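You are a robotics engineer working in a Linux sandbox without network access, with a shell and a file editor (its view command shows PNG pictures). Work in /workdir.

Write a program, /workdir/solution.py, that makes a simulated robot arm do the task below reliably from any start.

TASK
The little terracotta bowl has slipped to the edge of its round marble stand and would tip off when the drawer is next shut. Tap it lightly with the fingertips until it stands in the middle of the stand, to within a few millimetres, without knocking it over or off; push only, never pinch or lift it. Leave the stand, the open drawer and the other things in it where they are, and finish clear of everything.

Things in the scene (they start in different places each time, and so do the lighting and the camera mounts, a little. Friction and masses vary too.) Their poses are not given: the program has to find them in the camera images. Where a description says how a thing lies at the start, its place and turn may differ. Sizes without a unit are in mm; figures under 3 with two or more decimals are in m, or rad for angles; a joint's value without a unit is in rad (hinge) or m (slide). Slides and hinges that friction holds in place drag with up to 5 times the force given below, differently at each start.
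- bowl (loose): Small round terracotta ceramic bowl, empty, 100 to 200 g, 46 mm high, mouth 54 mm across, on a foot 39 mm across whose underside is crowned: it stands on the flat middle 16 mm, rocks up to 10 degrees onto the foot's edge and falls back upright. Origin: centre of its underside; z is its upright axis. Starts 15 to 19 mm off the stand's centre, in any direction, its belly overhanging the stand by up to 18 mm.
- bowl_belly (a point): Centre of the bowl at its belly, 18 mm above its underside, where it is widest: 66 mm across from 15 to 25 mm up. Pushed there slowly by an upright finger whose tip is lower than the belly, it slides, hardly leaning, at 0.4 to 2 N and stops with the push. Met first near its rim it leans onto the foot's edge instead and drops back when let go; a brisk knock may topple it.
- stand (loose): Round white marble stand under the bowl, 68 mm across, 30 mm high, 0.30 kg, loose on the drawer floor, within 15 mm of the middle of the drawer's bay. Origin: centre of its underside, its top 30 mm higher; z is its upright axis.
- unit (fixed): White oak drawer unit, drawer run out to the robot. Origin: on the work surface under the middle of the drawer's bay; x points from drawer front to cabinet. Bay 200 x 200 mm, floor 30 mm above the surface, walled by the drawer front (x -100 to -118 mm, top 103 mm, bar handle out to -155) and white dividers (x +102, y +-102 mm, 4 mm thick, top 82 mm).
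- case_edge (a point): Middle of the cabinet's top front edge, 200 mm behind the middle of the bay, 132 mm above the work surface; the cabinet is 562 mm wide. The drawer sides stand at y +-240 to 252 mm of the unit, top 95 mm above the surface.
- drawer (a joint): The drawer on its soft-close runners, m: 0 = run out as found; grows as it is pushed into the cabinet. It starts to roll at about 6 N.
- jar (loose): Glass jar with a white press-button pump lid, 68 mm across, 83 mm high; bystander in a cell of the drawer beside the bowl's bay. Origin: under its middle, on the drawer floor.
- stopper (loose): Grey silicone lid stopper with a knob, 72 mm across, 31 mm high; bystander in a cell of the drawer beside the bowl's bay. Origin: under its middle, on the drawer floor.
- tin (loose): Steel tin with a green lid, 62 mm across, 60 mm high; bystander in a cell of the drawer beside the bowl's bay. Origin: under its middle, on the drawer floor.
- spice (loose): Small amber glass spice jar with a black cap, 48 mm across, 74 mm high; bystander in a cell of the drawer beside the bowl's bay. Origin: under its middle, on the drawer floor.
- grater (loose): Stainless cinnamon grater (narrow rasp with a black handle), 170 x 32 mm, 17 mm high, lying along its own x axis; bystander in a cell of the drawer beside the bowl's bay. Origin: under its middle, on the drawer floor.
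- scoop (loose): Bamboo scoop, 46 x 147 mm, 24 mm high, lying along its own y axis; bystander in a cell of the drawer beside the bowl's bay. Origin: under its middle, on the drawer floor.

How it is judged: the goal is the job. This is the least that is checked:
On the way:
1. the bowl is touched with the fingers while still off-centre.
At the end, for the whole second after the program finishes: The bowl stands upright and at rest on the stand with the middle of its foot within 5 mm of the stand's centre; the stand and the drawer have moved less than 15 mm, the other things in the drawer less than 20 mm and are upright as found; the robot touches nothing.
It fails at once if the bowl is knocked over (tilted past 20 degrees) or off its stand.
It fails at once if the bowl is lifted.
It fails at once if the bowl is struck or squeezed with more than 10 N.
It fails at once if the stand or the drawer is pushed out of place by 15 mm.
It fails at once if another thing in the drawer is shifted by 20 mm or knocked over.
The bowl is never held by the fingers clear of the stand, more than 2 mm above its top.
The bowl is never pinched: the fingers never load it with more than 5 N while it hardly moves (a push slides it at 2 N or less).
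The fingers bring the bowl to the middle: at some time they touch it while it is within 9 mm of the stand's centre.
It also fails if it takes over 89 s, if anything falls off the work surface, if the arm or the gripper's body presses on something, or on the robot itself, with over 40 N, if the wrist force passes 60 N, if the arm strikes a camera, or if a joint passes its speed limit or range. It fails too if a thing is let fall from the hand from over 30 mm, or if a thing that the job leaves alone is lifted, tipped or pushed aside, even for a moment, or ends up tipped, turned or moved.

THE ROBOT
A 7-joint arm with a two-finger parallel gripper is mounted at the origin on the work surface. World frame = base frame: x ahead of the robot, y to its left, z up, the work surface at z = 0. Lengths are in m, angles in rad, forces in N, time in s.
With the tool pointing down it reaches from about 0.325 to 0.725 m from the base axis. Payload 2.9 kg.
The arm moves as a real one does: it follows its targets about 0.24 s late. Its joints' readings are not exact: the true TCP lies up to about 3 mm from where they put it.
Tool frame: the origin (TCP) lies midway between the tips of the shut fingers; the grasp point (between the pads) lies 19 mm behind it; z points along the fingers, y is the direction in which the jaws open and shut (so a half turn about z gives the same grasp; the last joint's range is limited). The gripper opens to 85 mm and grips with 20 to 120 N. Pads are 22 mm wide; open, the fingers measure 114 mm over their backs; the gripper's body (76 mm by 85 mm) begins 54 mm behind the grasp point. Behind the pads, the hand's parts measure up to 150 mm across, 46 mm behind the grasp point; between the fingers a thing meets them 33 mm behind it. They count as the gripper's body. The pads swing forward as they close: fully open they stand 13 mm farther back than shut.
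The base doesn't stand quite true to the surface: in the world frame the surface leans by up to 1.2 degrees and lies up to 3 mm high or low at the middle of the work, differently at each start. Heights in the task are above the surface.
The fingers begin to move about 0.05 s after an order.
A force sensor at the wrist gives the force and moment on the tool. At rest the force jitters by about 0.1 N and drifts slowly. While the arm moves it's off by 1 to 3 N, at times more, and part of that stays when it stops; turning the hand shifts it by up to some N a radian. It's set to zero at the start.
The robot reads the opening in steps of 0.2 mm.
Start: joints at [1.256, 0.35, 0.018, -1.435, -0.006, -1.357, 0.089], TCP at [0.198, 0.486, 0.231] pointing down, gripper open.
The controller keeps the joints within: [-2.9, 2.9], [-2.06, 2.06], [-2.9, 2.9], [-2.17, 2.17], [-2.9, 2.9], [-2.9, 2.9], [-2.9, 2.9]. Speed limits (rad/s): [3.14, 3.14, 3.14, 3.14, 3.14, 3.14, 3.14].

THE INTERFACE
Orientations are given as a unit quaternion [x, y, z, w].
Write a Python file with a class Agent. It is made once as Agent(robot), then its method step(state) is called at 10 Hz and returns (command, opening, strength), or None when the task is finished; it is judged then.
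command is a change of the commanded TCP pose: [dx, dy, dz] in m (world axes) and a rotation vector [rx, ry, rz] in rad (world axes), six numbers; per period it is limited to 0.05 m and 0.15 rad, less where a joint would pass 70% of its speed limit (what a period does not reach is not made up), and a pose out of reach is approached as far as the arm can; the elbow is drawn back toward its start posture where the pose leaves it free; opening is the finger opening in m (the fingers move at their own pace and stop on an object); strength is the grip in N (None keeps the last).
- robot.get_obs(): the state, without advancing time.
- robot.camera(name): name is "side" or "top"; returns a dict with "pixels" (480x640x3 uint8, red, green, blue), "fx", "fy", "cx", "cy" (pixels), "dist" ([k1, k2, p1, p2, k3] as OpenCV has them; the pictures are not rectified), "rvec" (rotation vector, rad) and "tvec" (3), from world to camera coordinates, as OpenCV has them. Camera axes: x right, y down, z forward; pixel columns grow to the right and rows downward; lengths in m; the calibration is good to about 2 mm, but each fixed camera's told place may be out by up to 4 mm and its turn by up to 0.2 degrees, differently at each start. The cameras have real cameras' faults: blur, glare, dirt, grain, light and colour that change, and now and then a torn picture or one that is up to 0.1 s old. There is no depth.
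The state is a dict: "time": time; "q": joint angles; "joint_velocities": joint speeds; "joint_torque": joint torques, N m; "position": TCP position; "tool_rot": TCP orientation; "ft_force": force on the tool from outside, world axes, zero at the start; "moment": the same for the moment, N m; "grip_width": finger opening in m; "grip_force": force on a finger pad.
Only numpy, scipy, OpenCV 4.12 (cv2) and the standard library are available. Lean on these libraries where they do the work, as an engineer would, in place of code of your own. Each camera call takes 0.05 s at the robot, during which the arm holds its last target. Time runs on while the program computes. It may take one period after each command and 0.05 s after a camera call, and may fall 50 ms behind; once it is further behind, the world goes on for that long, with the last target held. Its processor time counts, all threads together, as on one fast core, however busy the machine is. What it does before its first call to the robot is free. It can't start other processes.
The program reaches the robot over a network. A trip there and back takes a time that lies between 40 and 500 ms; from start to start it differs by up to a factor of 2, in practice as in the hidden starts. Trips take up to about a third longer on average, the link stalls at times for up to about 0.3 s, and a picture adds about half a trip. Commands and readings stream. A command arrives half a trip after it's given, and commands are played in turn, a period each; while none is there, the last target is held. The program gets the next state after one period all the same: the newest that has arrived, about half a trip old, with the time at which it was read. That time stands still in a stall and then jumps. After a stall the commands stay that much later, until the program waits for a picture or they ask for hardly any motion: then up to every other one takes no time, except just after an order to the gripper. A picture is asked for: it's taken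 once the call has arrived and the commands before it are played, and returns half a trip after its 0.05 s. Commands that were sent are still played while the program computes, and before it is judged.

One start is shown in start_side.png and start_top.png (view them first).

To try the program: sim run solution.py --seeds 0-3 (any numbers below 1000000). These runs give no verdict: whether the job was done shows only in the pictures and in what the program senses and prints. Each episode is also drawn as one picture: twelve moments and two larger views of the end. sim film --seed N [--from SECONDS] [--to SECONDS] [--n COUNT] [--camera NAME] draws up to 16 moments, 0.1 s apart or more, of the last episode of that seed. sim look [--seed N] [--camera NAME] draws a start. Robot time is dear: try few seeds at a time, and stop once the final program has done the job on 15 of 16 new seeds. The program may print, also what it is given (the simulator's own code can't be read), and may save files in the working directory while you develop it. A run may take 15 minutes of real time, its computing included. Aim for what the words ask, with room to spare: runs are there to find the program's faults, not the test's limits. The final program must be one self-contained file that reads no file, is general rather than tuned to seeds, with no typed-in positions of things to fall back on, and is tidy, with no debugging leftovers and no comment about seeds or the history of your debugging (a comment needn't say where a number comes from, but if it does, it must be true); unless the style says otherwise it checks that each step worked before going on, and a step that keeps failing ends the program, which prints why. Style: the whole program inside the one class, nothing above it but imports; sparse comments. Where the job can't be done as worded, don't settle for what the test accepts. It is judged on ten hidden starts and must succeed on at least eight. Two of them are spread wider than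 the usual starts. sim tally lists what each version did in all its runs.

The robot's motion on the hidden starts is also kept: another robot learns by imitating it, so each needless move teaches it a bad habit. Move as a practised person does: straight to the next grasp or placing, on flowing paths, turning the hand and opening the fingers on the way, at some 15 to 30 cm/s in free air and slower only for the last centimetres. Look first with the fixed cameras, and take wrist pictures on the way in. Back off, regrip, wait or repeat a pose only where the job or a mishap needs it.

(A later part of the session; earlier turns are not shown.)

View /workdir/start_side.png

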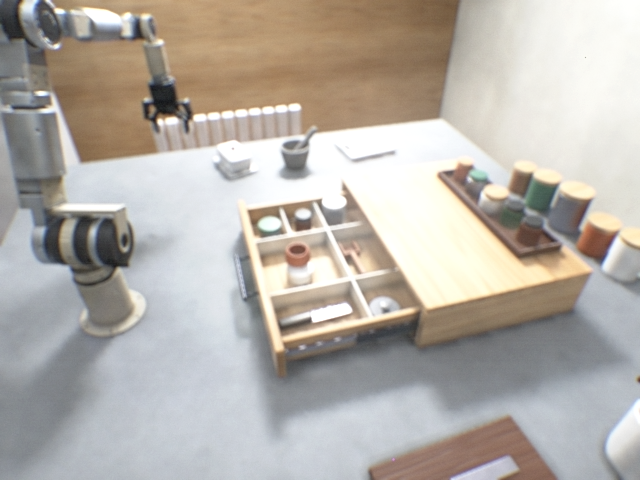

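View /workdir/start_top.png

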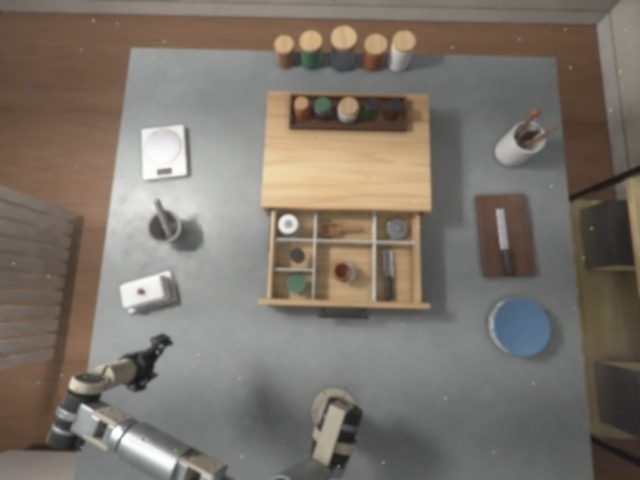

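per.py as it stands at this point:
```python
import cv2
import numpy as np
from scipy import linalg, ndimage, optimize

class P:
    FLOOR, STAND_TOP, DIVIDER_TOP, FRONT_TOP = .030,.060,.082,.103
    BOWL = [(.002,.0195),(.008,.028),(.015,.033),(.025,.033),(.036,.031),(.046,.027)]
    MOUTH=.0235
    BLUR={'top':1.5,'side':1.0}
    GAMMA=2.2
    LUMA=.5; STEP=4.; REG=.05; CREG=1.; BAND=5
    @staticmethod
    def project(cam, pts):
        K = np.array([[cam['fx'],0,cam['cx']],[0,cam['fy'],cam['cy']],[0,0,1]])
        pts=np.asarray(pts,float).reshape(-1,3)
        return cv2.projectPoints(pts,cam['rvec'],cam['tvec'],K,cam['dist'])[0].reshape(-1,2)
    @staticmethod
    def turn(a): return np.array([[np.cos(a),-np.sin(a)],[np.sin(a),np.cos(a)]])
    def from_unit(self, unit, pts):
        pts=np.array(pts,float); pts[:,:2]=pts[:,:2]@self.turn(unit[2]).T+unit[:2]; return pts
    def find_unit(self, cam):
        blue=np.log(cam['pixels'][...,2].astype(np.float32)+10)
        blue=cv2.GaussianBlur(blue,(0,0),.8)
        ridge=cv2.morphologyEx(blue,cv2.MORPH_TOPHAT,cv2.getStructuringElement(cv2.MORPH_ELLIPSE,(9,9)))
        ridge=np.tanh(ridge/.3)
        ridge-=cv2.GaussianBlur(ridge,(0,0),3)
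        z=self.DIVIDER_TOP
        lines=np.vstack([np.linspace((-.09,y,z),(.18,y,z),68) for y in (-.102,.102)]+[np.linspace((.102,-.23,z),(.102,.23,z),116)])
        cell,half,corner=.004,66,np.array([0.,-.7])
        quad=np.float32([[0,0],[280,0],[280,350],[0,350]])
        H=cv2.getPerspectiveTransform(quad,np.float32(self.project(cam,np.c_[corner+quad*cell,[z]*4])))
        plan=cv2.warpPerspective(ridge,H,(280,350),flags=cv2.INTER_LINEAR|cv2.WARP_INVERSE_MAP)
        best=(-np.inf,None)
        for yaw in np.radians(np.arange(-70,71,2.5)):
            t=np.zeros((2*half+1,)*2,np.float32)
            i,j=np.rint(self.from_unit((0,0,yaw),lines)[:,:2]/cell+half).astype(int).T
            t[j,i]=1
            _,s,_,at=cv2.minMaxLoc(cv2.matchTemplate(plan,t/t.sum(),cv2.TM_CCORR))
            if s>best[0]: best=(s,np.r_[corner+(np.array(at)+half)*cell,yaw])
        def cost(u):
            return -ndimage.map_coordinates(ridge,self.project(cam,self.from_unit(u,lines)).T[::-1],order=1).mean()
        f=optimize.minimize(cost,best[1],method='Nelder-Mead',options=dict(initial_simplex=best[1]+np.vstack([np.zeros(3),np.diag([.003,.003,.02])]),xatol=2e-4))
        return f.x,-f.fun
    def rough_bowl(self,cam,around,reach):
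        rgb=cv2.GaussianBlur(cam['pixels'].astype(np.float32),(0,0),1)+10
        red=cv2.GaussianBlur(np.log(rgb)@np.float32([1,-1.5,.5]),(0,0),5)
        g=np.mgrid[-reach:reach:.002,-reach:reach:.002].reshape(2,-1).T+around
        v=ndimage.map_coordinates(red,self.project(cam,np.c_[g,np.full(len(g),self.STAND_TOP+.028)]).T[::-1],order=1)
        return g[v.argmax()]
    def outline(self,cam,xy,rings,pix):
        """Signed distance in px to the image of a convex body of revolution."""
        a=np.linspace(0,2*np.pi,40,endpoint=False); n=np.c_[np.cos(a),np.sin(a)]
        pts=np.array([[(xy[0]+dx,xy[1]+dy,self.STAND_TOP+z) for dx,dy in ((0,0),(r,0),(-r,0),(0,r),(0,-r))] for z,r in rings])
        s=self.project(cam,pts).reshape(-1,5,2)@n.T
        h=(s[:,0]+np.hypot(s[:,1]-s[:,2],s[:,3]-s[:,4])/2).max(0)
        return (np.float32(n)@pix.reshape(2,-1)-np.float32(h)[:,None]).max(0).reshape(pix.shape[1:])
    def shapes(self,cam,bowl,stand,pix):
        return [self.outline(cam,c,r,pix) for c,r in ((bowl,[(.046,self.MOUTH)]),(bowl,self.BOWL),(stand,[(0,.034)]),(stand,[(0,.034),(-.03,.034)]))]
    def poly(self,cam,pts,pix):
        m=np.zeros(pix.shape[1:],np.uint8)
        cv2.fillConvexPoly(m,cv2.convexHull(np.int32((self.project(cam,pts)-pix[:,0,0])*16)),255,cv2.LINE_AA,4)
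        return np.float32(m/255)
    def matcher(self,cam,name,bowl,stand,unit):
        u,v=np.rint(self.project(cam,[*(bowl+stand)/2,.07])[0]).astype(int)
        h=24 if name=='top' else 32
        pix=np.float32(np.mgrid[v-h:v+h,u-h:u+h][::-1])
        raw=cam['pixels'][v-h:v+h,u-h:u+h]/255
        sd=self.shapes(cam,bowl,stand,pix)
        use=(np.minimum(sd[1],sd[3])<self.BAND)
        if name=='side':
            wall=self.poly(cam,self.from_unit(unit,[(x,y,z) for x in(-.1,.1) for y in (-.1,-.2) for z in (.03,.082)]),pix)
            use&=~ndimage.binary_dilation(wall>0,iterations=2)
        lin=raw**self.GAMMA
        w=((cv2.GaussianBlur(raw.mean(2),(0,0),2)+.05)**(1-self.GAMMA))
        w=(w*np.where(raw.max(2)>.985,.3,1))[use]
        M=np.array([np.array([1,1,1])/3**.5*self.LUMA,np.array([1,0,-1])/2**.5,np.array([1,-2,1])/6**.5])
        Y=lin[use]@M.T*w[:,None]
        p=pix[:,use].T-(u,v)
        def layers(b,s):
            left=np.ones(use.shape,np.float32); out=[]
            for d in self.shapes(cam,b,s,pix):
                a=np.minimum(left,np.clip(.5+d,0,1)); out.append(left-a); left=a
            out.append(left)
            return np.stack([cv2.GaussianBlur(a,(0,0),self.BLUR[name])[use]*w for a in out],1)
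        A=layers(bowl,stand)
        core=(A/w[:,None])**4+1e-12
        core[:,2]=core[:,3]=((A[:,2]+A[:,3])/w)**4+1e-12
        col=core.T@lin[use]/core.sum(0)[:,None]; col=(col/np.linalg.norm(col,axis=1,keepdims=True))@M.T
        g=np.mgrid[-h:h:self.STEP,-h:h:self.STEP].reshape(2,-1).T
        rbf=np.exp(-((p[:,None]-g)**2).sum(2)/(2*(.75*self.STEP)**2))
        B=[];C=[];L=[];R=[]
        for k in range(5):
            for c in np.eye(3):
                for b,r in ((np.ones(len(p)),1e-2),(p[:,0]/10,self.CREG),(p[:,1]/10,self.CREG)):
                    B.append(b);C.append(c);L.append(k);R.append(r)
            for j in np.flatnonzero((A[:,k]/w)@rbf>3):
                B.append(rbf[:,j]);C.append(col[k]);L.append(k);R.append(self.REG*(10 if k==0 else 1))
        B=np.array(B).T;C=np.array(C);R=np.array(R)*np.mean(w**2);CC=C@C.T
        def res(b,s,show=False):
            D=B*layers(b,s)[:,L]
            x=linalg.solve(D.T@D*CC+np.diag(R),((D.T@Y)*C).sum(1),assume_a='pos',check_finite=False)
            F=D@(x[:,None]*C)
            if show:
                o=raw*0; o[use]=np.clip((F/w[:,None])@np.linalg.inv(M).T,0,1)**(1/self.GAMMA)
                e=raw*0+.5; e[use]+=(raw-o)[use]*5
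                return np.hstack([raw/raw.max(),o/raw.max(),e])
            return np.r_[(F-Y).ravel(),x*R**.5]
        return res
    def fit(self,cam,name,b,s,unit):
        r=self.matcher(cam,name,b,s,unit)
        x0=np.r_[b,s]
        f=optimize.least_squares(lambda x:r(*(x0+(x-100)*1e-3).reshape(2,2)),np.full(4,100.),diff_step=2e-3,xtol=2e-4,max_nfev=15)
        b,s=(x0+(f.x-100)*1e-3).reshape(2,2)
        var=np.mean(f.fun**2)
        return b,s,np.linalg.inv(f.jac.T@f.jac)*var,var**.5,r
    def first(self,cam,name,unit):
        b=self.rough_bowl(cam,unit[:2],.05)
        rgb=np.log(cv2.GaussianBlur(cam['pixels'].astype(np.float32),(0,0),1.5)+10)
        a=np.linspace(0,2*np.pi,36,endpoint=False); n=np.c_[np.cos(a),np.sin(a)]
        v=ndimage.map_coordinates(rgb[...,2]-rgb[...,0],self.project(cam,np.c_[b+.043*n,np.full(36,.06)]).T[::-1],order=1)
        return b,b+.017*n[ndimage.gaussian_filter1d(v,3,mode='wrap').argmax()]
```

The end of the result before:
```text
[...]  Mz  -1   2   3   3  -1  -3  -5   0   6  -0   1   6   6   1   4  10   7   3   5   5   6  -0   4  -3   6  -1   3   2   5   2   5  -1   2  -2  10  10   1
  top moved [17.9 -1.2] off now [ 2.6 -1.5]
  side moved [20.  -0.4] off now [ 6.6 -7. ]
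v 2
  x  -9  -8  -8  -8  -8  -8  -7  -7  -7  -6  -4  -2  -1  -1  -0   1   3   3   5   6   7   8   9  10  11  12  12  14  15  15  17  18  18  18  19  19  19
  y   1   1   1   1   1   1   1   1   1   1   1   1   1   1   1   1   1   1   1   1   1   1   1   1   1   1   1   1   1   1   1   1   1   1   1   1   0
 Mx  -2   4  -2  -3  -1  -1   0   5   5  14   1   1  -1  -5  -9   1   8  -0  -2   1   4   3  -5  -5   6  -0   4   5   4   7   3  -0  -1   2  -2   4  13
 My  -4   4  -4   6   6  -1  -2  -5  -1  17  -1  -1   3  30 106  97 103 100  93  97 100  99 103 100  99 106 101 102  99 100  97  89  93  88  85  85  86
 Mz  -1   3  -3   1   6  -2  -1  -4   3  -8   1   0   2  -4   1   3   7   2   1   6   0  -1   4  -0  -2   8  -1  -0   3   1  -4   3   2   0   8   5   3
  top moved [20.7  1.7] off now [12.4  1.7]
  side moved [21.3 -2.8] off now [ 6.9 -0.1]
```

```bash
cd /workdir; cat > solution.py <<'E'
import cv2
import numpy as np
from scipy import interpolate, linalg, ndimage, optimize
from scipy.spatial.transform import Rotation


class Agent:
    """Centres the bowl on its stand with the edges of two parted fingertips.

    Both fingers stay on one side of the bowl. The cameras tell how far it has
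    to go; the wrist moment tells when it is met and which way it slides.
    """

    FLOOR, STAND_TOP, DIVIDER_TOP = 0.030, 0.060, 0.082
    BAY, DIVIDER = 0.100, 0.102
    STAND_RADIUS, BELLY_RADIUS = 0.034, 0.033
    START_OFFSET = 0.017
    # Rings as (height above the stand, radius).
    BOWL = [(0.002, 0.0195), (0.008, 0.028), (0.015, 0.033), (0.025, 0.033),
            (0.036, 0.031), (0.046, 0.027)]
    MOUTH = [(0.046, 0.0235)]

    BLUR = {"top": 1.5, "side": 1.0}
    GAMMA = 2.2
    LUMA_WEIGHT, SHADE_SPACING, SHADE_COST, TINT_COST = 0.5, 4.0, 0.05, 1.0

    START_TCP = np.array([0.198, 0.486, 0.231])
    OPENING, GRIP = 0.028, 20
    PAD_HALF_WIDTH, FINGER_THICKNESS = 0.011, 0.0145
    PUSH_HEIGHT = STAND_TOP + 0.0115
    TOUCH_MOMENT, JAM_MOMENT, BUMP_FORCE = 0.028, 0.55, 6.0
    TOLERANCE, MAX_PUSHES = 0.003, 4

    def __init__(self, robot):
        self.robot = robot
        self.state = None
        self.target = None
        self.yaw = None
        self.hand_bias = None
        self.commands = self.job()

    def step(self, state):
        self.state = state
        try:
            return next(self.commands), self.OPENING, self.GRIP
        except StopIteration:
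            return None
        except RuntimeError as why:
            print(f"Giving up: {why}")
            return None

    def job(self):
        # The arm rests a few millimetres off the pose it is commanded to hold.
        at_start = np.linalg.norm(self.state["position"] - self.START_TCP) < 0.012
        self.target = np.array(self.START_TCP if at_start else self.state["position"])
        tool_x = Rotation.from_quat(self.state["tool_rot"]).apply([1, 0, 0])
        self.yaw = np.arctan2(tool_x[1], tool_x[0])

        unit, bowl, stand = self.survey()
        self.hand_bias = self.triangulate(unit, bowl, stand) - bowl
        for _ in range(self.MAX_PUSHES):
            yield from self.nudge(unit, bowl, stand)
            bowl = self.check(unit, stand)
            miss = np.linalg.norm(stand - bowl)
            print(f"The bowl is {miss * 1e3:.1f} mm from the middle of the stand.")
            if miss < self.TOLERANCE:
                return
            if miss > self.STAND_RADIUS:
                raise RuntimeError("the bowl is no longer seen on its stand")
        raise RuntimeError(f"the bowl is still off-centre after {self.MAX_PUSHES} pushes")

    # Motion

    def nudge(self, unit, bowl, stand):
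        """Comes down behind the bowl, pushes it and withdraws out of the top view."""
        distance = np.linalg.norm(stand - bowl)
        ahead = (stand - bowl) / distance
        heading = np.arctan2(ahead[1], ahead[0])
        reach = self.PAD_HALF_WIDTH + np.sqrt(self.BELLY_RADIUS ** 2 - self.OPENING ** 2 / 4)
        touch = bowl - reach * ahead
        gap = self.run_up(unit, touch, heading)
        touch = touch + self.hand_bias
        entry = touch - gap * ahead
        easy = (self.yaw + np.arctan2(bowl[1], bowl[0])) / 2
        yaw = easy + (heading - easy + np.pi / 2) % np.pi - np.pi / 2

        way_in = [(*entry, min(self.target[2], 0.21)), (*entry, 0.13), (*entry, self.PUSH_HEIGHT)]
        if (yield from self.glide(way_in, yaw, guarded=True)):
            yield from self.push(touch, heading, distance)
        else:
            print("The fingers met something on the way down.")
            yield from self.glide([(*self.target[:2], 0.14)], self.yaw)

        back = self.target[:2] - 0.008 * ahead
        aside = stand + (-0.06, 0.16)
        aside *= np.clip(np.linalg.norm(aside), 0.38, 0.66) / np.linalg.norm(aside)
        way_out = [(*back, self.target[2]), (*back, self.target[2] + 0.02), (*back, 0.18), (*aside, 0.19)]
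        yield from self.glide(way_out, self.yaw)

    def run_up(self, unit, touch, heading):
        """Gap to leave behind the bowl, sharing tight room with the bay's walls."""
        half = self.PAD_HALF_WIDTH, self.OPENING / 2 + self.FINGER_THICKNESS

        def room(gap):
            corners = np.array([(-half[0] - gap, side * half[1]) for side in (-1, 1)])
            in_bay = (corners @ self.turn(heading).T + touch - unit[:2]) @ self.turn(unit[2])
            return min(gap, self.BAY - np.abs(in_bay).max())

        return max(np.linspace(0.004, 0.011, 15), key=room)

    def move_to(self, point, yaw):
        command = np.r_[point - self.target, 0, 0, yaw - self.yaw]
        self.target, self.yaw = point, yaw
        return command

    def glide(self, points, yaw, guarded=False):
        """One smooth stroke along a spline; False if it bumps into something low down."""
        points = np.vstack([self.target, points])
        degree = min(2, len(points) - 1)
        knots = np.pad(np.linspace(0, 1, len(points) - degree + 1), degree, "edge")
        path = interpolate.BSpline(knots, points, degree)(np.linspace(0, 1, 300))
        length = np.r_[0, np.linalg.norm(np.diff(path, axis=0), axis=1).cumsum()]
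        first_yaw = self.yaw
        duration = max(0.6 + length[-1] / 0.19, abs(yaw - first_yaw) / 0.8)
        free_force = self.state["ft_force"]
        for t in np.linspace(0, 1, int(duration * 10) + 1)[1:]:
            done = t ** 2 * (6 - 8 * t + 3 * t ** 2)
            point = np.array([np.interp(done * length[-1], length, axis) for axis in path.T])
            turned = np.sin(min(t / 0.75, 1) * np.pi / 2) ** 2
            spin = np.clip(first_yaw + turned * (yaw - first_yaw) - self.yaw, -0.14, 0.14)
            yield self.move_to(point, self.yaw + spin)
            if self.state["position"][2] > 0.125:
                free_force = self.state["ft_force"]
            elif guarded and np.linalg.norm(self.state["ft_force"] - free_force) > self.BUMP_FORCE:
                return False
        return True

    def push(self, touch, heading, distance):
        """Slides the bowl by distance, working in a frame with x along the push."""
        frame = self.turn(heading)
        stride = np.clip(distance / 20, 0.0004, 0.0009)
        places, moments = [], []
        waited = 0
        for _ in range(100):
            place = (self.state["position"][:2] - touch) @ frame
            if self.state["position"][2] < self.PUSH_HEIGHT + 0.006:
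                places.append(place)
                moments.append(self.state["moment"][:2] @ frame)
            slid, load = self.feel(np.array(places), np.array(moments))
            if load > self.JAM_MOMENT:
                print("The push met too much resistance.")
                return
            if slid is None:
                goal = np.array([max(distance, 0.009), 0])
            else:
                goal = place + (distance, 0) - slid
            if goal[0] - place[0] < 0.001:
                break
            held = (self.target[:2] - touch) @ frame
            rest = goal - held
            waited += rest[0] < stride
            # Lean on a little if joint friction stops the arm short.
            rest[0] += 0.0002 * max(waited - 8, 0)
            move = np.clip(rest, (0, -stride / 2), (stride, stride / 2))
            if held[0] - place[0] > 0.002 + 7 * stride:
                move[:] = 0
            yield self.move_to(self.target + np.r_[frame @ move, 0], self.yaw)
        if slid is None:
            print("The fingers did not feel the bowl.")
        else:
            self.hand_bias = self.hand_bias + frame @ (place - slid)

    def feel(self, places, moments):
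        """How far the bowl has slid (None before it is met) and the moment it exerts now."""
        splits = range(4, len(places) - 1)
        if not splits:
            return None, 0
        drag = ndimage.median_filter(moments[:, 1], 3)
        drag = np.minimum(drag, np.median(drag[:6]) + 3 * self.TOUCH_MOMENT)
        met = min(splits, key=lambda i: drag[:i].var() * i + drag[i:].var() * (len(drag) - i))
        loads = moments[met:] - moments[max(met - 11, 0):met - 1].mean(axis=0)
        load = np.linalg.norm(loads[-1])
        if np.percentile(loads[:, 1], 50, method="lower") < self.TOUCH_MOMENT:
            return None, load
        # The bowl slides along the force on it: sideways too, until both fingers bear.
        angles = np.clip(np.arctan2(-loads[:, 0], np.maximum(loads[:, 1], self.TOUCH_MOMENT)), -0.7, 0.7)
        ways = np.c_[np.cos(angles), np.sin(angles)]
        steps = np.diff(places[met - 1:], axis=0)
        steps[0] /= 2
        return (steps * ways).sum(axis=1) @ ways, load

    # Vision

    def survey(self):
        """Unit (x, y, yaw), bowl and stand as the top camera places them."""
        for _ in range(3):
            view = self.look("top", 3)
            unit, contrast = self.find_unit(view)
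            if contrast < 0.15:
                continue
            bowl = self.spot_bowl(view, unit[:2], 0.05)
            bowl, stand = self.fit(view, unit, bowl, self.spot_stand(view, bowl), free_stand=True)
            offset = np.linalg.norm(stand - bowl)
            if 0.008 < offset < 0.028:
                # A blurred crescent tells its direction better than its width.
                return unit, bowl, bowl + (stand - bowl) * (1 + self.START_OFFSET / offset) / 2
        raise RuntimeError("cannot make out the drawer, the bowl and its stand")

    def triangulate(self, unit, bowl, stand):
        """The bowl's place from both cameras, which evens out their mounting errors."""
        for _ in range(3):
            view = self.look("side", 1)
            shift = self.spot_bowl(view, bowl, 0.025) - bowl
            seen, _ = self.fit(view, unit + np.r_[shift, 0], bowl + shift, stand + shift)
            if np.linalg.norm(seen - bowl) < 0.02:
                eye = -Rotation.from_rotvec(view["rvec"]).inv().apply(view["tvec"])
                sight = self.turn(np.arctan2(*(seen - eye[:2])[::-1]))
                # The slanted view is less sure along its line of sight than across it.
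                return bowl + sight @ ((seen - bowl) @ sight * (0.25, 0.5))
        print("The side camera does not show the bowl; going by the top camera alone.")
        return bowl

    def check(self, unit, stand):
        """The bowl's place after a push; a miss is confirmed with more pictures."""
        for count in (1, 3):
            view = self.look("top", count)
            bowl, _ = self.fit(view, unit, self.spot_bowl(view, stand, 0.06), stand)
            if np.linalg.norm(bowl - stand) < self.TOLERANCE:
                break
        return bowl

    def look(self, name, count):
        shots = [self.robot.camera(name) for _ in range(count)]
        pixels = np.sort([shot["pixels"] for shot in shots], axis=0)[count // 2]
        return dict(shots[0], name=name, pixels=pixels.astype(np.float32))

    def find_unit(self, view):
        """Matches the pattern of white dividers; returns the pose and its contrast."""
        blue = cv2.GaussianBlur(np.log(view["pixels"][..., 2] + 10), (0, 0), 0.8)
        disc = cv2.getStructuringElement(cv2.MORPH_ELLIPSE, (9, 9))
        ridges = np.tanh(cv2.morphologyEx(blue, cv2.MORPH_TOPHAT, disc) / 0.3)
        ridges -= cv2.GaussianBlur(ridges, (0, 0), 3)
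        d, z = self.DIVIDER, self.DIVIDER_TOP
        lines = np.vstack([np.linspace((-0.09, -d, z), (0.18, -d, z), 68),
                           np.linspace((-0.09, d, z), (0.18, d, z), 68),
                           np.linspace((d, -0.23, z), (d, 0.23, z), 116)])

        cell, half, corner, size = 0.004, 66, np.array([0, -0.7]), (280, 350)
        quad = np.float32([(0, 0), (size[0], 0), size, (0, size[1])])
        seen = np.float32(self.project(view, np.c_[corner + quad * cell, [z] * 4]))
        plan = cv2.warpPerspective(ridges, cv2.getPerspectiveTransform(seen, quad), size)
        matches = []
        for yaw in np.radians(np.arange(-70, 71, 2.5)):
            pattern = np.zeros((2 * half + 1, 2 * half + 1), np.float32)
            cols, rows = np.rint(lines[:, :2] @ self.turn(yaw).T / cell + half).astype(int).T
            pattern[rows, cols] = 1
            scores = cv2.matchTemplate(plan, pattern / pattern.sum(), cv2.TM_CCORR)
            _, score, _, at = cv2.minMaxLoc(scores)
            matches.append((score, *(corner + np.add(at, half) * cell), yaw))
        guess = np.array(max(matches)[1:])
        simplex = guess + np.vstack([np.zeros(3), np.diag([0.003, 0.003, 0.02])])
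        best = optimize.minimize(
            lambda unit: -self.sample(view, ridges, self.from_unit(unit, lines)).mean(),
            guess, method="Nelder-Mead", options={"initial_simplex": simplex, "xatol": 2e-4})
        return best.x, -best.fun

    def spot_bowl(self, view, around, reach):
        """Roughly, the reddest place nearby."""
        logs = np.log(cv2.GaussianBlur(view["pixels"], (0, 0), 1) + 10)
        redness = cv2.GaussianBlur(logs @ np.float32([1, -1.5, 0.5]), (0, 0), 5)
        grid = np.mgrid[-reach:reach:0.002, -reach:reach:0.002].reshape(2, -1).T + around
        return grid[self.sample(view, redness, np.insert(grid, 2, self.STAND_TOP + 0.028, 1)).argmax()]

    def spot_stand(self, view, bowl):
        """Roughly, toward the least wood-coloured side of the bowl."""
        logs = np.log(cv2.GaussianBlur(view["pixels"], (0, 0), 1.5) + 10)
        ways = self.compass(36)
        ring = np.insert(bowl + (self.BELLY_RADIUS + 0.01) * ways, 2, self.STAND_TOP, 1)
        paleness = self.sample(view, logs[..., 2] - logs[..., 0], ring)
        return bowl + self.START_OFFSET * ways[ndimage.gaussian_filter1d(paleness, 3, mode="wrap").argmax()]

    def fit(self, view, unit, bowl, stand, free_stand=False):
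        """Refines the bowl's place, and the stand's if asked, to a fraction of a pixel."""
        places = np.r_[bowl, stand]
        free = 1e-3 * np.eye(4)[:4 if free_stand else 2]
        for _ in range(2):
            mismatch = self.matcher(view, unit, places[:2], places[2:])

            def residuals(shift):
                return mismatch(*(places + shift @ free).reshape(2, 2))

            best = optimize.least_squares(
                residuals, np.zeros(len(free)), lambda shift: optimize.approx_fprime(shift, residuals, 0.2),
                x_scale=3.0, ftol=1e-3, max_nfev=8)
            places = places + best.x @ free
        return places[:2], places[2:]

    def matcher(self, view, unit, bowl, stand):
        """Returns a function that compares a drawing of bowl and stand with the picture.

        Each region's colour and smooth shading are solved for, so only outlines count.
        """
        half = 24 if view["name"] == "top" else 32
        u, v = np.rint(self.project(view, [*(bowl + stand) / 2, self.STAND_TOP + 0.01])[0]).astype(int)
        pixels = np.float32(np.mgrid[v - half:v + half, u - half:u + half][::-1])
        patch = cv2.getRectSubPix(view["pixels"], (2 * half, 2 * half), (u - 0.5, v - 0.5)) / 255
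        used = np.min(self.outlines(view, bowl, stand, pixels), axis=0) < 5
        if view["name"] == "side":
            wall = [(x, -self.BAY, self.DIVIDER_TOP) for x in (-self.BAY, self.BAY)]
            edge = np.polyfit(*self.project(view, self.from_unit(unit, wall)).T, 1)
            used &= pixels[1] < np.polyval(edge, pixels[0]) - 3

        light = patch[used].astype(float) ** self.GAMMA
        weight = (cv2.GaussianBlur(patch.mean(axis=2), (0, 0), 2) + 0.05) ** (1 - self.GAMMA)
        weight = (weight * np.where(patch.max(axis=2) > 0.985, 0.3, 1))[used][:, None]
        axes = linalg.helmert(3, full=True).T * (self.LUMA_WEIGHT, 1, 1)
        observed = light @ axes * weight

        def regions(bowl, stand):
            outside = np.minimum.accumulate(np.clip(0.5 + self.outlines(view, bowl, stand, pixels), 0, 1))
            cover = -np.diff(outside, axis=0, prepend=1, append=0)
            return np.array([cv2.GaussianBlur(c, (0, 0), self.BLUR[view["name"]])[used] for c in cover]).T

        cover = regions(bowl, stand)
        core = cover.copy()
        core[:, 2] = core[:, 3] = cover[:, 2] + cover[:, 3]
        hues = (core ** 4 + 1e-12).T @ light
        hues = hues / np.linalg.norm(hues, axis=1, keepdims=True) @ axes
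        spots = pixels[:, used].T - (u, v)
        nodes = np.mgrid[-half:half:self.SHADE_SPACING, -half:half:self.SHADE_SPACING].reshape(2, -1).T
        bumps = np.exp(-((spots[:, None] - nodes) ** 2).sum(axis=2) / (1.125 * self.SHADE_SPACING ** 2))
        terms = []
        for region, hue in enumerate(hues):
            for colour in np.eye(3):
                terms.append((region, np.ones(len(spots)), colour, 0.01))
                terms += [(region, slope / 10, colour, self.TINT_COST) for slope in spots.T]
            cost = self.SHADE_COST * (10 if region == 0 else 1)
            terms += [(region, bump, hue, cost) for bump in bumps.T[cover[:, region] @ bumps > 3]]
        owners, shapes, colours, costs = map(np.array, zip(*terms))
        costs = costs * np.mean(weight ** 2)
        likeness = colours @ colours.T

        def mismatch(bowl, stand):
            basis = shapes * (regions(bowl, stand) * weight).T[owners]
            normal = linalg.cho_factor(basis @ basis.T * likeness + np.diag(costs))
            amounts = linalg.cho_solve(normal, (basis @ observed * colours).sum(axis=1))
            drawn = basis.T @ (amounts[:, None] * colours)
            return np.r_[(drawn - observed).ravel(), amounts * np.sqrt(costs)]

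        return mismatch

    def outlines(self, view, bowl, stand, pixels):
        """Signed pixel distances to the mouth, the bowl, the stand's top and the stand."""
        top = [(0, self.STAND_RADIUS)]
        base = [(self.FLOOR - self.STAND_TOP, self.STAND_RADIUS)]
        normals = np.float32(self.compass(40))
        distances = []
        for (x, y), rings in ((bowl, self.MOUTH), (bowl, self.BOWL), (stand, top), (stand, top + base)):
            points = [(x + dx, y + dy, self.STAND_TOP + z) for z, r in rings
                      for dx, dy in ((0, 0), (r, 0), (-r, 0), (0, r), (0, -r))]
            s = self.project(view, points).reshape(-1, 5, 2) @ normals.T
            extent = (s[:, 0] + np.hypot(s[:, 1] - s[:, 2], s[:, 3] - s[:, 4]) / 2).max(axis=0)
            distances.append((np.tensordot(normals, pixels, 1) - np.float32(extent)[:, None, None]).max(axis=0))
        return np.array(distances)

    # Geometry

    def sample(self, view, image, points):
        return ndimage.map_coordinates(image, self.project(view, points).T[::-1], order=1)

    @staticmethod
    def project(view, points):
        matrix = np.array([[view["fx"], 0, view["cx"]], [0, view["fy"], view["cy"]], [0, 0, 1]])
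        points = np.array(points, float).reshape(-1, 3)
        return cv2.projectPoints(points, view["rvec"], view["tvec"], matrix, view["dist"])[0].reshape(-1, 2)

    @staticmethod
    def from_unit(unit, points):
        return Rotation.from_euler("z", unit[2]).apply(points) + (unit[0], unit[1], 0)

    @staticmethod
    def turn(angle):
        return Rotation.from_euler("z", angle).as_matrix()[:2, :2]

    @staticmethod
    def compass(count):
        angles = np.linspace(0, 2 * np.pi, count, endpoint=False)
        return np.c_[np.cos(angles), np.sin(angles)]
E
cat > wrap.txt <<'E'

import pickle
Base=Agent
class Agent(Base):
    def __init__(s,r): super().__init__(r); s.D=dict(log=[],views=[],push=[],check=[])
    def look(s,n,c):
        v=super().look(n,c); s.D['views'].append(dict(v,pixels=v['pixels'].astype('uint8'))); return v
    def survey(s): r=s.D['survey']=super().survey(); return r
    def check(s,*a): r=super().check(*a); s.D['check'].append(r); return r
    def feel(s,p,m): r=super().feel(p,m); s.last=(p,m,r); return r
    def push(s,*a):
        h=s.hand_bias; yield from super().push(*a); s.D['push'].append((a,s.last,h,s.hand_bias))
    def step(s,st):
        c=super().step(st); s.D['log'].append(np.r_[st['time'],s.target,st['position'],st['ft_force'],st['moment'],st['q']])
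        if c is None:
            f='data/r_%d.pkl'%int(abs(s.D['views'][0]['tvec'][0])*1e8); pickle.dump(s.D,open(f,'wb')); print('FILE',f)
        return c
E
cat > go.py <<'E'
import subprocess as sp,sys,re,shutil
open('dev.py','w').write(open('solution.py').read()+open('wrap.txt').read())
o=sp.run(['sim','run','dev.py','--seeds',sys.argv[1],'--film'],capture_output=True,text=True);o=o.stdout+o.stderr
print('\n'.join(l.replace("(forces smoothed over 0.04 s; joint_speed as a share of its limit)","") for l in o.splitlines() if 'FILE' not in l and 'printed' not in l))
for k,f in re.findall(r'seed (\d+): .*?FILE (\S+)',o,re.S): shutil.move(f,f'data/r{k}.pkl')
for k,f in re.findall(r'seed (\d+) drawn, picture: (\S+)',o):
    shutil.copy(f,f'data/end{k}.png')
    for c in('top','side'):
        t=sp.run(f'sim film --seed {k} --from 0 --to 0.1 --n 1 --camera {c}'.split(),capture_output=True,text=True).stdout
        shutil.copy(t.split()[-1],f'data/start{k}{c}.png')
E
time python3 go.py 0-7
```

```text
seed 0: ran (14.51 s, 1.11 s of it while the program computed)
  peaks : {'wrist_N': 1.73, 'joint_speed': 0.32}
    The bowl is 2.9 mm from the middle of the stand.
seed 1: ran (12.89 s, 0.33 s of it while the program computed)
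  peaks : {'wrist_N': 1.5, 'joint_speed': 0.39}
    The bowl is 1.9 mm from the middle of the stand.
seed 2: ran (13.44 s, 0.53 s of it while the program computed)
  peaks : {'wrist_N': 1.92, 'joint_speed': 0.17}
    The bowl is 2.9 mm from the middle of the stand.
seed 3: ran (13.55 s, 0.36 s of it while the program computed)
  peaks : {'wrist_N': 1.55, 'joint_speed': 0.18}
    The bowl is 0.6 mm from the middle of the stand.
seed 4: ran (13.95 s, 0.36 s of it while the program computed)
  peaks : {'wrist_N': 2.19, 'joint_speed': 0.19}
    The bowl is 2.5 mm from the middle of the stand.
seed 5: ran (12.45 s, 0.42 s of it while the program computed)
  peaks : {'wrist_N': 1.96, 'joint_speed': 0.16}
    The bowl is 0.3 mm from the middle of the stand.
seed 6: ran (13.72 s, 0.46 s of it while the program computed)
  peaks : {'wrist_N': 1.7, 'joint_speed': 0.29}
    The bowl is 2.2 mm from the middle of the stand.
seed 7: ran (11.95 s, 0.27 s of it while the program computed)
  peaks : {'wrist_N': 1.53, 'joint_speed': 0.4}
    The bowl is 1.9 mm from the middle of the stand.
seed 0 drawn, picture: /workdir/pics/film_24_0.png
seed 1 drawn, picture: /workdir/pics/film_24_1.png
seed 2 drawn, picture: /workdir/pics/film_24_2.png
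seed 3 drawn, picture: /workdir/pics/film_24_3.png
seed 4 drawn, picture: /workdir/pics/film_24_4.png
seed 5 drawn, picture: /workdir/pics/film_24_5.png
seed 6 drawn, picture: /workdir/pics/film_24_6.png
seed 7 drawn, picture: /workdir/pics/film_24_7.png
8 run

real	1m18.100s
user	0m0.760s
sys	0m0.236s
```

```bash
cd /workdir; cat > truth.py <<'E'
import os; os.environ['OPENBLAS_NUM_THREADS']='1'
from solution import *
import pickle,sys
np.set_printoptions(precision=1,suppress=True,linewidth=250,sign=' ',floatmode='fixed')
A=Agent(None); A.BLUR={'top':.6,'side':.4};A.GAMMA=1.3;A.LUMA_WEIGHT,A.SHADE_SPACING,A.SHADE_COST,A.TINT_COST=.4,4.,.05,1.
def mk(v,img):
    f=600/640; return dict(v,pixels=np.float32(img[...,::-1]).copy(),fx=v['fx']*f,fy=v['fy']*f,cx=299.5,cy=224.5,dist=np.zeros(5))
rows=[]
for k in range(int(sys.argv[1]),int(sys.argv[2])+1):
    D=pickle.load(open(f'data/r{k}.pkl','rb')); unit,b0,s0=D['survey']; R=A.turn(D['push'][0][0][1]); E=cv2.imread(f'data/end{k}.png')[675:]
    print(k,'plan',(s0-b0)@R*1e3,'felt',D['push'][0][1][2][0]*1e3,'seen move',[(c-b0)@R*1e3 for c in D['check']],'bias chg',(D['push'][0][3]-D['push'][0][2])@R*1e3); T={};row=[]
    for j,n in enumerate(('top','side')):
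        v0=mk(D['views'][j],cv2.imread(f'data/start{k}{n}.png')[:450,:600]); v1=mk(D['views'][j],E[:,600*j:600*j+600])
        b=A.spot_bowl(v0,b0,.04); u=unit+np.r_[b-b0,0]; b,s=A.fit(v0,u,b,s0+b-b0,True)
        e,s2=A.fit(v1,u,A.spot_bowl(v1,s,.02),s,n=='side'); T[n]=(s-b,e-b)
        print('   %4s'%n,'need',(s-b)@R*1e3,'moved',(e-b)@R*1e3,'END',(e-s)@R*1e3,'= %.1f'%(np.hypot(*(e-s))*1e3),' world',(e-s)*1e3,(e-s2)*1e3)
        c=A.project(v1,[*s,.07])[0].round().astype(int);h=16 if j==0 else 24;z=240/(2*h)
        im=cv2.resize(v1['pixels'][c[1]-h:c[1]+h,c[0]-h:c[0]+h],(240,240),interpolation=cv2.INTER_CUBIC)
        for p in A.project(v1,np.c_[s+.027*A.compass(16),[.106]*16]).tolist()+A.project(v1,np.c_[s+.034*A.compass(16),[.06]*16]).tolist(): cv2.circle(im,tuple(((p-c+h+.5)*z).astype(int).tolist()),1,(0,255,255),-1)
        row.append(im)
    pickle.dump(T,open(f'data/T{k}.pkl','wb')); rows.append(np.vstack(row))
while len(rows)%8: rows.append(rows[0]*0)
cv2.imwrite('v.png',np.vstack([np.hstack(rows[i:i+8]) for i in range(0,len(rows),8)])[...,::-1].clip(0,255).astype('uint8'))
E
python3 truth.py 0 7
```

View /workdir/v.png

```text
0 plan [ 18.0   0.0] felt [ 17.2   0.2] seen move [array([19.9, -2.1])] bias chg [-0.5 -1.0]
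    top need [ 15.4   1.5] moved [17.1 -0.8] END [ 1.7 -2.2] = 2.8  world [-1.9 -2.1] [-1.9 -2.1]
   side need [ 12.6   2.2] moved [ 11.9   3.0] END [-0.7  0.9] = 1.1  world [ 0.8  0.8] [ 0.4  3.0]
1 plan [ 17.7   0.0] felt [ 16.8   0.1] seen move [array([ 18.4,   1.8])] bias chg [ 0.2  3.8]
    top need [ 17.0   0.3] moved [18.1 -0.2] END [ 1.1 -0.5] = 1.2  world [-0.4  1.2] [-0.4  1.2]
   side need [18.3 -1.4] moved [20.2 -0.8] END [ 1.9  0.6] = 2.0  world [-1.7  1.0] [-0.6  1.5]
2 plan [ 16.4   0.0] felt [ 15.4   0.6] seen move [array([ 15.6,   2.8])] bias chg [-2.7  2.4]
    top need [14.0 -1.1] moved [ 14.9   1.1] END [ 0.9  2.1] = 2.3  world [ 0.1  2.3] [ 0.1  2.3]
   side need [ 15.5   0.3] moved [ 16.7   0.8] END [ 1.2  0.5] = 1.3  world [ 1.0  0.9] [ 0.4  2.2]
3 plan [ 18.4   0.0] felt [ 17.8   0.5] seen move [array([ 18.0,   0.3])] bias chg [ 4.8  2.5]
    top need [ 16.6   0.0] moved [17.6 -0.9] END [ 1.0 -0.9] = 1.3  world [ 1.3 -0.3] [ 1.3 -0.3]
   side need [ 19.1   2.0] moved [19.3 -0.0] END [ 0.3 -2.1] = 2.1  world [ 1.3 -1.6] [-2.4 -3.5]
4 plan [ 17.5   0.0] felt [ 16.7   1.1] seen move [array([ 17.0,   2.4])] bias chg [ 4.1  0.1]
    top need [ 15.7   0.4] moved [ 16.8   0.2] END [ 1.0 -0.2] = 1.1  world [ 0.9  0.6] [ 0.9  0.6]
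   side need [17.1 -0.1] moved [17.3 -0.8] END [ 0.3 -0.7] = 0.7  world [ 0.7 -0.3] [-2.2 -0.7]
5 plan [18.4 -0.0] felt [ 17.7   0.2] seen move [array([18.6, -0.1])] bias chg [ 1.2  2.5]
    top need [14.7 -0.6] moved [ 17.5   0.8] END [ 2.8  1.4] = 3.1  world [ 1.8  2.5] [ 1.8  2.5]
   side need [ 16.1   1.2] moved [ 17.8   0.7] END [ 1.7 -0.5] = 1.8  world [ 1.8  0.3] [ 0.2 -0.2]
6 plan [17.7 -0.0] felt [ 17.1   0.4] seen move [array([ 18.8,   1.9])] bias chg [ 2.5  1.2]
    top need [16.3 -0.5] moved [18.1 -1.0] END [ 1.8 -0.5] = 1.8  world [ 0.3  1.8] [ 0.3  1.8]
   side need [19.9 -1.8] moved [17.5 -1.1] END [-2.4  0.7] = 2.5  world [-0.5 -2.5] [-0.4 -1.7]
7 plan [17.5 -0.0] felt [16.6 -0.0] seen move [array([16.3, -1.5])] bias chg [ 1.7  0.9]
    top need [15.4 -1.4] moved [16.0 -0.5] END [ 0.5  0.9] = 1.0  world [ 1.0  0.1] [ 1.0  0.1]
   side need [15.5 -2.2] moved [17.0 -0.9] END [ 1.5  1.3] = 2.0  world [ 1.9 -0.4] [ 0.8 -1.4]
```

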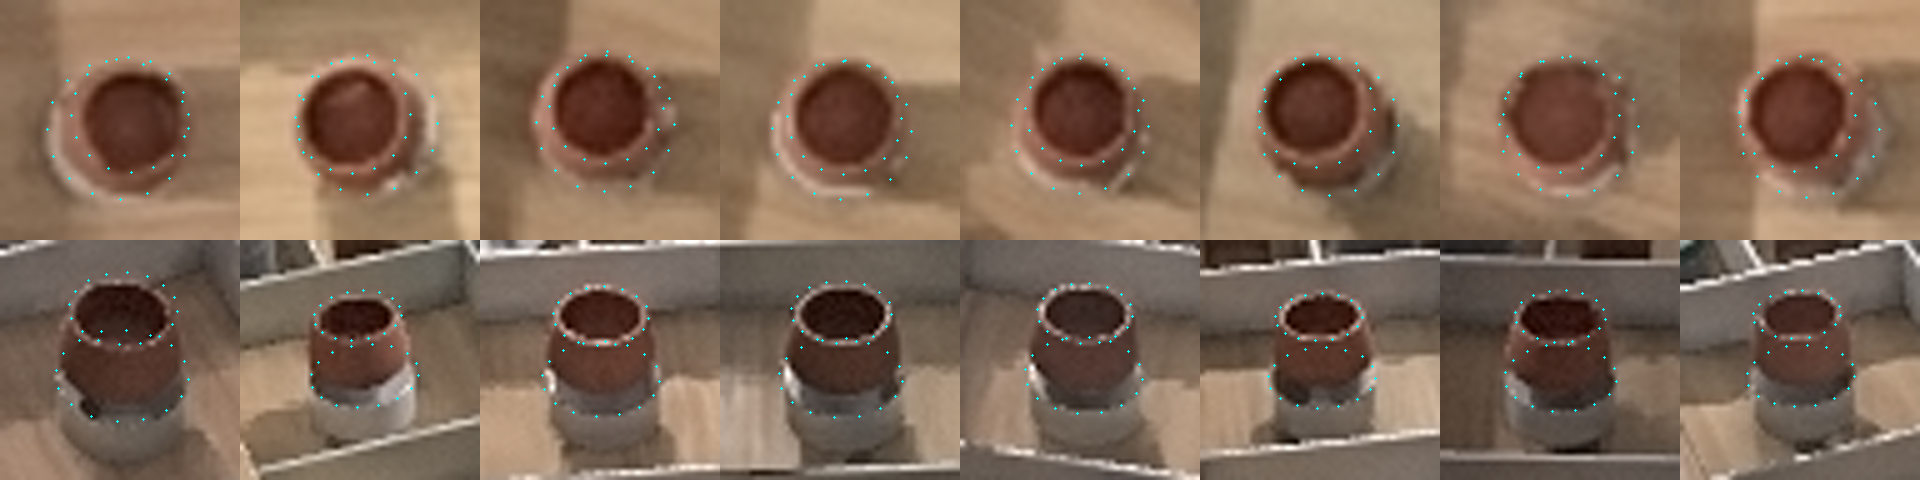

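```bash
cd /workdir; cat > tune.py <<'E'
import os; os.environ['OPENBLAS_NUM_THREADS']='1'
from solution import *
import pickle,sys,itertools
from multiprocessing import Pool
cv2.setNumThreads(0)
np.set_printoptions(precision=2,suppress=True,linewidth=250,sign=' ',floatmode='fixed')
A=Agent(None); S=[]
for k in eval(sys.argv[1]):
    D=pickle.load(open(f'data/r{k}.pkl','rb'));T=pickle.load(open(f'data/T{k}.pkl','rb'))
    if len(D['push'])>1: continue
    for v in D['views']: v['pixels']=np.float32(v['pixels'])
    R=A.turn(D['push'][0][0][1]); w=np.array([.5,.15])
    need,mv=[(T['top'][i]*(1-w)+T['side'][i]*w)@R for i in(0,1)]
    S.append((D,R,need,.7*mv+.3*(D['push'][0][1][2][0]+(.0006,0))))
def f(a):
    A.LUMA_WEIGHT,A.SHADE_SPACING,A.SHADE_COST,A.TINT_COST,bl,m=a; A.BLUR={'top':bl};A.MOUTH=[(.046,m)]; o=[]
    for D,R,need,mv in S:
        u,b,s=D['survey'];v=D['views'][0]; b=A.spot_bowl(v,u[:2],.05); b,s=A.fit(v,u,b,A.spot_stand(v,b),True);v=D['views'][-1]; e,_=A.fit(v,u,A.spot_bowl(v,s,.06),s)
        o.append(np.r_[(s-b)@R-need,(e-b)@R-mv,(e-s)@R-mv+need]*1e3)
    o=np.array(o); return round((o**2).mean()**.5,2),a,o.mean(0),o.std(0)
r=sorted(Pool(4).map(f,list(itertools.product(*eval(sys.argv[2])))),key=lambda x:x[0])
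for x in r[:22]+r[-3:]:print(*x)
print(*f((.5,4,.05,1,1.5,.0235)))
E
time python3 tune.py "range(8)" "[[.25,.5,1],[3,4,6],[.05,.5,5],[1,30],[1.5],[.0235,.0245]]"
```

```text
1.45 (0.5, 6, 0.05, 1, 1.5, 0.0245) [ 1.72  0.32  0.39  0.68 -1.33  0.37] [ 1.18  0.89  0.62  1.55  1.06  0.97]
1.49 (0.25, 6, 0.05, 1, 1.5, 0.0245) [ 1.71  0.31  0.43  0.29 -1.28 -0.02] [ 1.27  1.00  0.87  1.47  1.27  1.15]
1.56 (0.5, 6, 0.05, 30, 1.5, 0.0245) [ 2.19  0.06  0.58  0.62 -1.61  0.56] [ 1.21  0.68  0.68  0.98  1.47  0.83]
1.58 (0.25, 6, 0.05, 30, 1.5, 0.0245) [ 2.03  0.01  0.33  0.51 -1.70  0.50] [ 1.28  0.78  0.74  1.01  1.57  1.06]
1.58 (1, 6, 0.5, 30, 1.5, 0.0245) [ 1.52  0.20 -0.09  0.55 -1.62  0.35] [ 1.31  0.86  0.84  1.38  1.77  1.13]
1.62 (0.25, 4, 0.05, 30, 1.5, 0.0245) [ 2.12 -0.11  0.49  0.49 -1.63  0.60] [ 1.39  0.85  0.69  1.17  1.31  1.22]
1.62 (1, 4, 0.5, 1, 1.5, 0.0245) [ 1.32  0.22 -0.07  0.45 -1.39  0.23] [ 0.81  1.50  1.00  1.90  1.23  1.65]
1.63 (1, 6, 0.5, 1, 1.5, 0.0245) [ 1.23  0.05 -0.38  0.43 -1.61  0.38] [ 1.49  1.37  0.87  1.34  1.86  1.13]
1.64 (1, 6, 0.05, 30, 1.5, 0.0245) [ 2.48 -0.05  0.74  0.87 -1.74  0.92] [ 1.07  0.49  0.66  0.90  1.29  0.74]
1.66 (0.25, 4, 0.05, 1, 1.5, 0.0245) [ 1.89  0.20  0.30  0.44 -1.59  0.24] [ 1.40  0.95  0.92  1.75  1.11  1.43]
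1.66 (0.25, 6, 0.05, 1, 1.5, 0.0235) [ 1.99  0.22  0.46  0.37 -1.53  0.15] [ 1.46  1.05  1.16  1.67  1.27  0.91]
1.67 (1, 4, 0.5, 30, 1.5, 0.0245) [ 1.56  0.27  0.14  0.50 -1.42  0.23] [ 1.09  1.16  0.95  1.60  1.58  1.86]
1.69 (0.25, 3, 0.05, 30, 1.5, 0.0245) [ 2.10 -0.14  0.30  0.56 -1.80  0.70] [ 1.36  0.84  0.73  1.25  1.44  1.34]
1.7 (0.5, 6, 0.05, 1, 1.5, 0.0235) [ 2.13  0.25  0.42  0.70 -1.70  0.45] [ 1.22  0.88  0.97  1.90  0.97  1.10]
1.7 (1, 6, 0.05, 1, 1.5, 0.0245) [ 2.06  0.08  0.28  0.61 -1.78  0.54] [ 0.96  0.61  1.00  1.76  0.86  1.71]
1.73 (0.5, 6, 0.05, 30, 1.5, 0.0235) [ 2.53  0.01  0.72  0.81 -1.81  0.80] [ 1.29  0.66  0.52  1.12  1.48  0.77]
1.74 (0.5, 4, 0.5, 1, 1.5, 0.0245) [ 1.73  0.17  0.01  0.28 -1.73  0.10] [ 1.38  1.30  1.00  1.89  1.41  1.40]
1.75 (0.25, 4, 0.05, 1, 1.5, 0.0235) [ 2.17  0.15  0.57  0.59 -1.61  0.44] [ 1.49  0.93  1.03  1.75  1.08  1.37]
1.75 (0.25, 4, 0.05, 30, 1.5, 0.0235) [ 2.37 -0.16  0.66  0.67 -1.71  0.83] [ 1.51  0.84  0.70  1.26  1.39  1.06]
1.75 (0.5, 4, 0.05, 1, 1.5, 0.0245) [ 2.16  0.26  0.23  0.25 -1.93 -0.01] [ 1.16  0.90  1.22  1.72  1.13  1.40]
1.76 (0.25, 6, 0.05, 30, 1.5, 0.0235) [ 2.49 -0.08  0.76  0.51 -1.72  0.59] [ 1.57  0.81  0.69  1.09  1.66  0.81]
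1.77 (0.25, 3, 0.05, 30, 1.5, 0.0235) [ 2.29 -0.16  0.46  0.68 -1.83  0.84] [ 1.47  0.81  0.80  1.26  1.49  1.27]
12.55 (0.5, 3, 5, 1, 1.5, 0.0235) [ 11.37  -1.56  -0.86   1.06 -12.22   2.61] [ 15.77   8.42   1.18   2.10  16.52   7.55]
12.58 (0.25, 3, 5, 1, 1.5, 0.0235) [ 11.40  -2.09  -0.49   0.54 -11.89   2.62] [ 15.63   9.04   1.15   1.44  16.22   8.56]
12.87 (0.25, 3, 5, 1, 1.5, 0.0245) [ 12.51  -3.47  -0.38   0.34 -12.88   3.81] [ 14.78   9.71   1.26   1.55  15.66   9.10]
1.91 (0.5, 4, 0.05, 1, 1.5, 0.0235) [ 2.46  0.29  0.56  0.71 -1.90  0.42] [ 1.21  0.94  1.01  1.93  1.13  1.69]

real	1m41.094s
user	6m3.734s
sys	0m5.867s
```

```bash
cd /workdir; python3 tune.py "range(8)" "[[.5,1],[5,6,8],[.01,.05],[10,100],[1.5,1.65],[.0245,.025]]"
```

```bash
cd /workdir; cat > lg.py <<'E'
from solution import *
import pickle,sys
for k in eval(sys.argv[1]):
    D=pickle.load(open(f'data/r{k}.pkl','rb'))
    for (t,h,dist),(p,m,r),*_ in D['push']:
        print(k,'head %.0f dist %.1f'%(h*57.3,dist*1e3),r)
        for nm,v in zip(['x','y','Mx','My'],np.c_[p,m-m[:6].mean(0)].T): print('%3s'%nm,*['%3.0f'%(x*1e3) for x in v])
    L=D['log'];t,h,_=D['push'][0][0];R=Agent.turn(h); i=np.flatnonzero((L[:,6]<.115)&(L[:,6]>.0735))
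    print('  in/out',' '.join('(%.0f,%.0f,%.0f)'%(*(L[j,4:6]-t)@R*1e3,L[j,6]*1e3) for j in i), 'vmax %.2f'%(np.linalg.norm(np.diff(L[:,1:4],axis=0),axis=1).max()*10),'q',np.abs(L[:,13:]).max(0).round(1))
E
python3 lg.py "range(8)"
```

```text
1.22 (0.5, 6, 0.05, 10, 1.65, 0.025) [ 1.16  0.16  0.21  0.38 -0.95  0.22] [ 1.05  0.74  0.82  1.16  1.11  1.23]
1.24 (0.5, 5, 0.05, 10, 1.65, 0.025) [ 1.30  0.08  0.20  0.57 -1.10  0.48] [ 1.10  0.73  0.65  1.11  1.03  1.14]
1.3 (1, 6, 0.05, 10, 1.65, 0.025) [ 1.09  0.10  0.00  0.82 -1.09  0.72] [ 1.33  0.32  0.95  1.15  1.13  1.11]
1.31 (0.5, 5, 0.05, 10, 1.65, 0.0245) [ 1.38  0.05  0.26  0.62 -1.12  0.57] [ 1.18  0.76  0.75  1.20  1.03  1.16]
1.31 (0.5, 8, 0.01, 10, 1.65, 0.025) [ 1.39  0.31  0.34  0.48 -1.05  0.17] [ 1.34  0.93  0.72  0.86  1.50  0.84]
1.33 (0.5, 8, 0.05, 10, 1.65, 0.025) [ 0.90  0.21 -0.20  0.30 -1.09  0.09] [ 1.23  1.00  0.95  1.01  1.69  1.09]
1.35 (0.5, 6, 0.05, 10, 1.65, 0.0245) [ 1.20  0.08 -0.07  0.61 -1.28  0.53] [ 1.26  0.72  0.82  1.01  1.59  0.95]
1.36 (0.5, 8, 0.01, 10, 1.65, 0.0245) [ 1.42  0.30  0.44  0.55 -0.98  0.26] [ 1.40  0.93  0.81  0.94  1.51  0.93]
1.37 (0.5, 8, 0.05, 100, 1.65, 0.025) [ 1.35  0.12  0.29  0.40 -1.06  0.28] [ 1.50  0.92  0.78  0.86  1.63  0.97]
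1.38 (0.5, 8, 0.05, 10, 1.65, 0.0245) [ 0.94  0.19 -0.06  0.35 -1.00  0.16] [ 1.36  0.94  1.00  1.10  1.77  1.10]
1.4 (0.5, 8, 0.05, 100, 1.65, 0.0245) [ 1.34  0.11  0.40  0.59 -0.94  0.48] [ 1.57  0.91  0.88  0.96  1.62  0.83]
1.4 (1, 5, 0.05, 10, 1.65, 0.025) [ 1.64  0.11  0.41  0.91 -1.23  0.81] [ 1.07  0.61  1.01  1.20  0.80  1.10]
1.41 (0.5, 6, 0.01, 10, 1.65, 0.025) [ 1.63  0.03  0.51  0.50 -1.12  0.47] [ 1.48  0.69  0.91  1.09  1.22  1.05]
1.44 (0.5, 6, 0.05, 100, 1.65, 0.025) [ 1.59 -0.04  0.20  0.53 -1.39  0.57] [ 1.46  0.75  0.65  0.82  1.63  0.94]
1.44 (1, 6, 0.05, 100, 1.65, 0.025) [ 1.76 -0.03  0.25  0.91 -1.51  0.94] [ 1.31  0.34  0.60  0.80  1.36  0.74]
1.45 (1, 6, 0.05, 10, 1.5, 0.025) [ 2.18  0.04  0.77  0.50 -1.41  0.47] [ 1.01  0.38  0.72  1.12  0.93  1.03]
1.45 (1, 6, 0.05, 10, 1.65, 0.0245) [ 1.32  0.07  0.26  0.96 -1.06  0.89] [ 1.45  0.37  1.07  1.29  1.19  1.24]
1.46 (0.5, 8, 0.05, 10, 1.5, 0.025) [ 1.79  0.17  0.25  0.34 -1.54  0.17] [ 1.14  0.86  0.86  1.03  1.50  0.89]
1.46 (1, 5, 0.05, 10, 1.65, 0.0245) [ 1.82  0.16  0.61  0.99 -1.21  0.83] [ 0.95  0.52  1.08  1.21  0.83  1.20]
1.46 (1, 6, 0.05, 100, 1.65, 0.0245) [ 1.84 -0.04  0.54  0.85 -1.31  0.89] [ 1.26  0.31  0.84  1.10  1.10  1.04]
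1.47 (0.5, 6, 0.01, 10, 1.65, 0.0245) [ 1.88 -0.00  0.78  0.54 -1.11  0.54] [ 1.38  0.64  0.97  1.17  1.17  1.05]
1.47 (0.5, 6, 0.05, 10, 1.5, 0.025) [ 2.04  0.13  0.64  0.39 -1.39  0.26] [ 1.10  0.72  0.72  1.27  1.07  1.10]
2.26 (1, 8, 0.01, 100, 1.5, 0.0245) [ 3.30 -0.14  1.16 -0.17 -2.14 -0.03] [ 1.76  0.70  0.90  1.81  1.68  1.77]
2.27 (1, 5, 0.01, 100, 1.5, 0.0245) [ 3.60 -0.30  1.21  0.76 -2.40  1.06] [ 1.52  0.62  1.05  1.18  1.59  1.12]
2.28 (1, 6, 0.01, 100, 1.5, 0.0245) [ 3.68 -0.30  1.41  0.76 -2.27  1.06] [ 1.75  0.50  0.74  0.83  1.76  1.00]
1.91 (0.5, 4, 0.05, 1, 1.5, 0.0235) [ 2.46  0.29  0.56  0.71 -1.90  0.42] [ 1.21  0.94  1.01  1.93  1.13  1.69]
```

```text
0 head -80 dist 18.0 (array([0.01716503, 0.0001634 ]), np.float64(0.07663571117658254))
  x -11 -11 -11 -11 -11 -11 -11 -10  -9  -8  -7  -6  -5  -5  -4  -3  -2  -1  -1   0   1   2   3   4   5   6   7   8   9  10  11  12  13  14  14  15  16  17
  y  -0  -0  -0  -0  -0  -0  -1  -1  -1  -1  -1  -1  -1  -1  -1  -1  -1  -1  -1  -1  -2  -1  -1  -1  -1  -1  -1  -1  -1  -1  -1  -1  -1  -1  -1  -1  -1  -1
 Mx -10  -2   2   2   4   5   7   7   0   4   5   7  -1  -6  -5   3  -4  12  44  45  24   9 -16  -4  -2  -8 -15  -7 -17 -15  -7  -4   2   2   3   2   2  10
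 My   5   3  -7  -8  -2   9   4  -0   2   2   5  -3  -3  -1  -4  -6   1  37  84  78  70  80  81  73  77  79  69  73  82  75  80  77  77  85  86  83  77  75
Traceback (most recent call last):
  File "/workdir/lg.py", line 8, in <module>
    L=D['log'];t,h,_=D['push'][0][0];R=Agent.turn(h); i=np.flatnonzero((L[:,6]<.115)&(L[:,6]>.0735))
                                                                        ~^^^^^
TypeError: list indices must be integers or slices, not tuple
```

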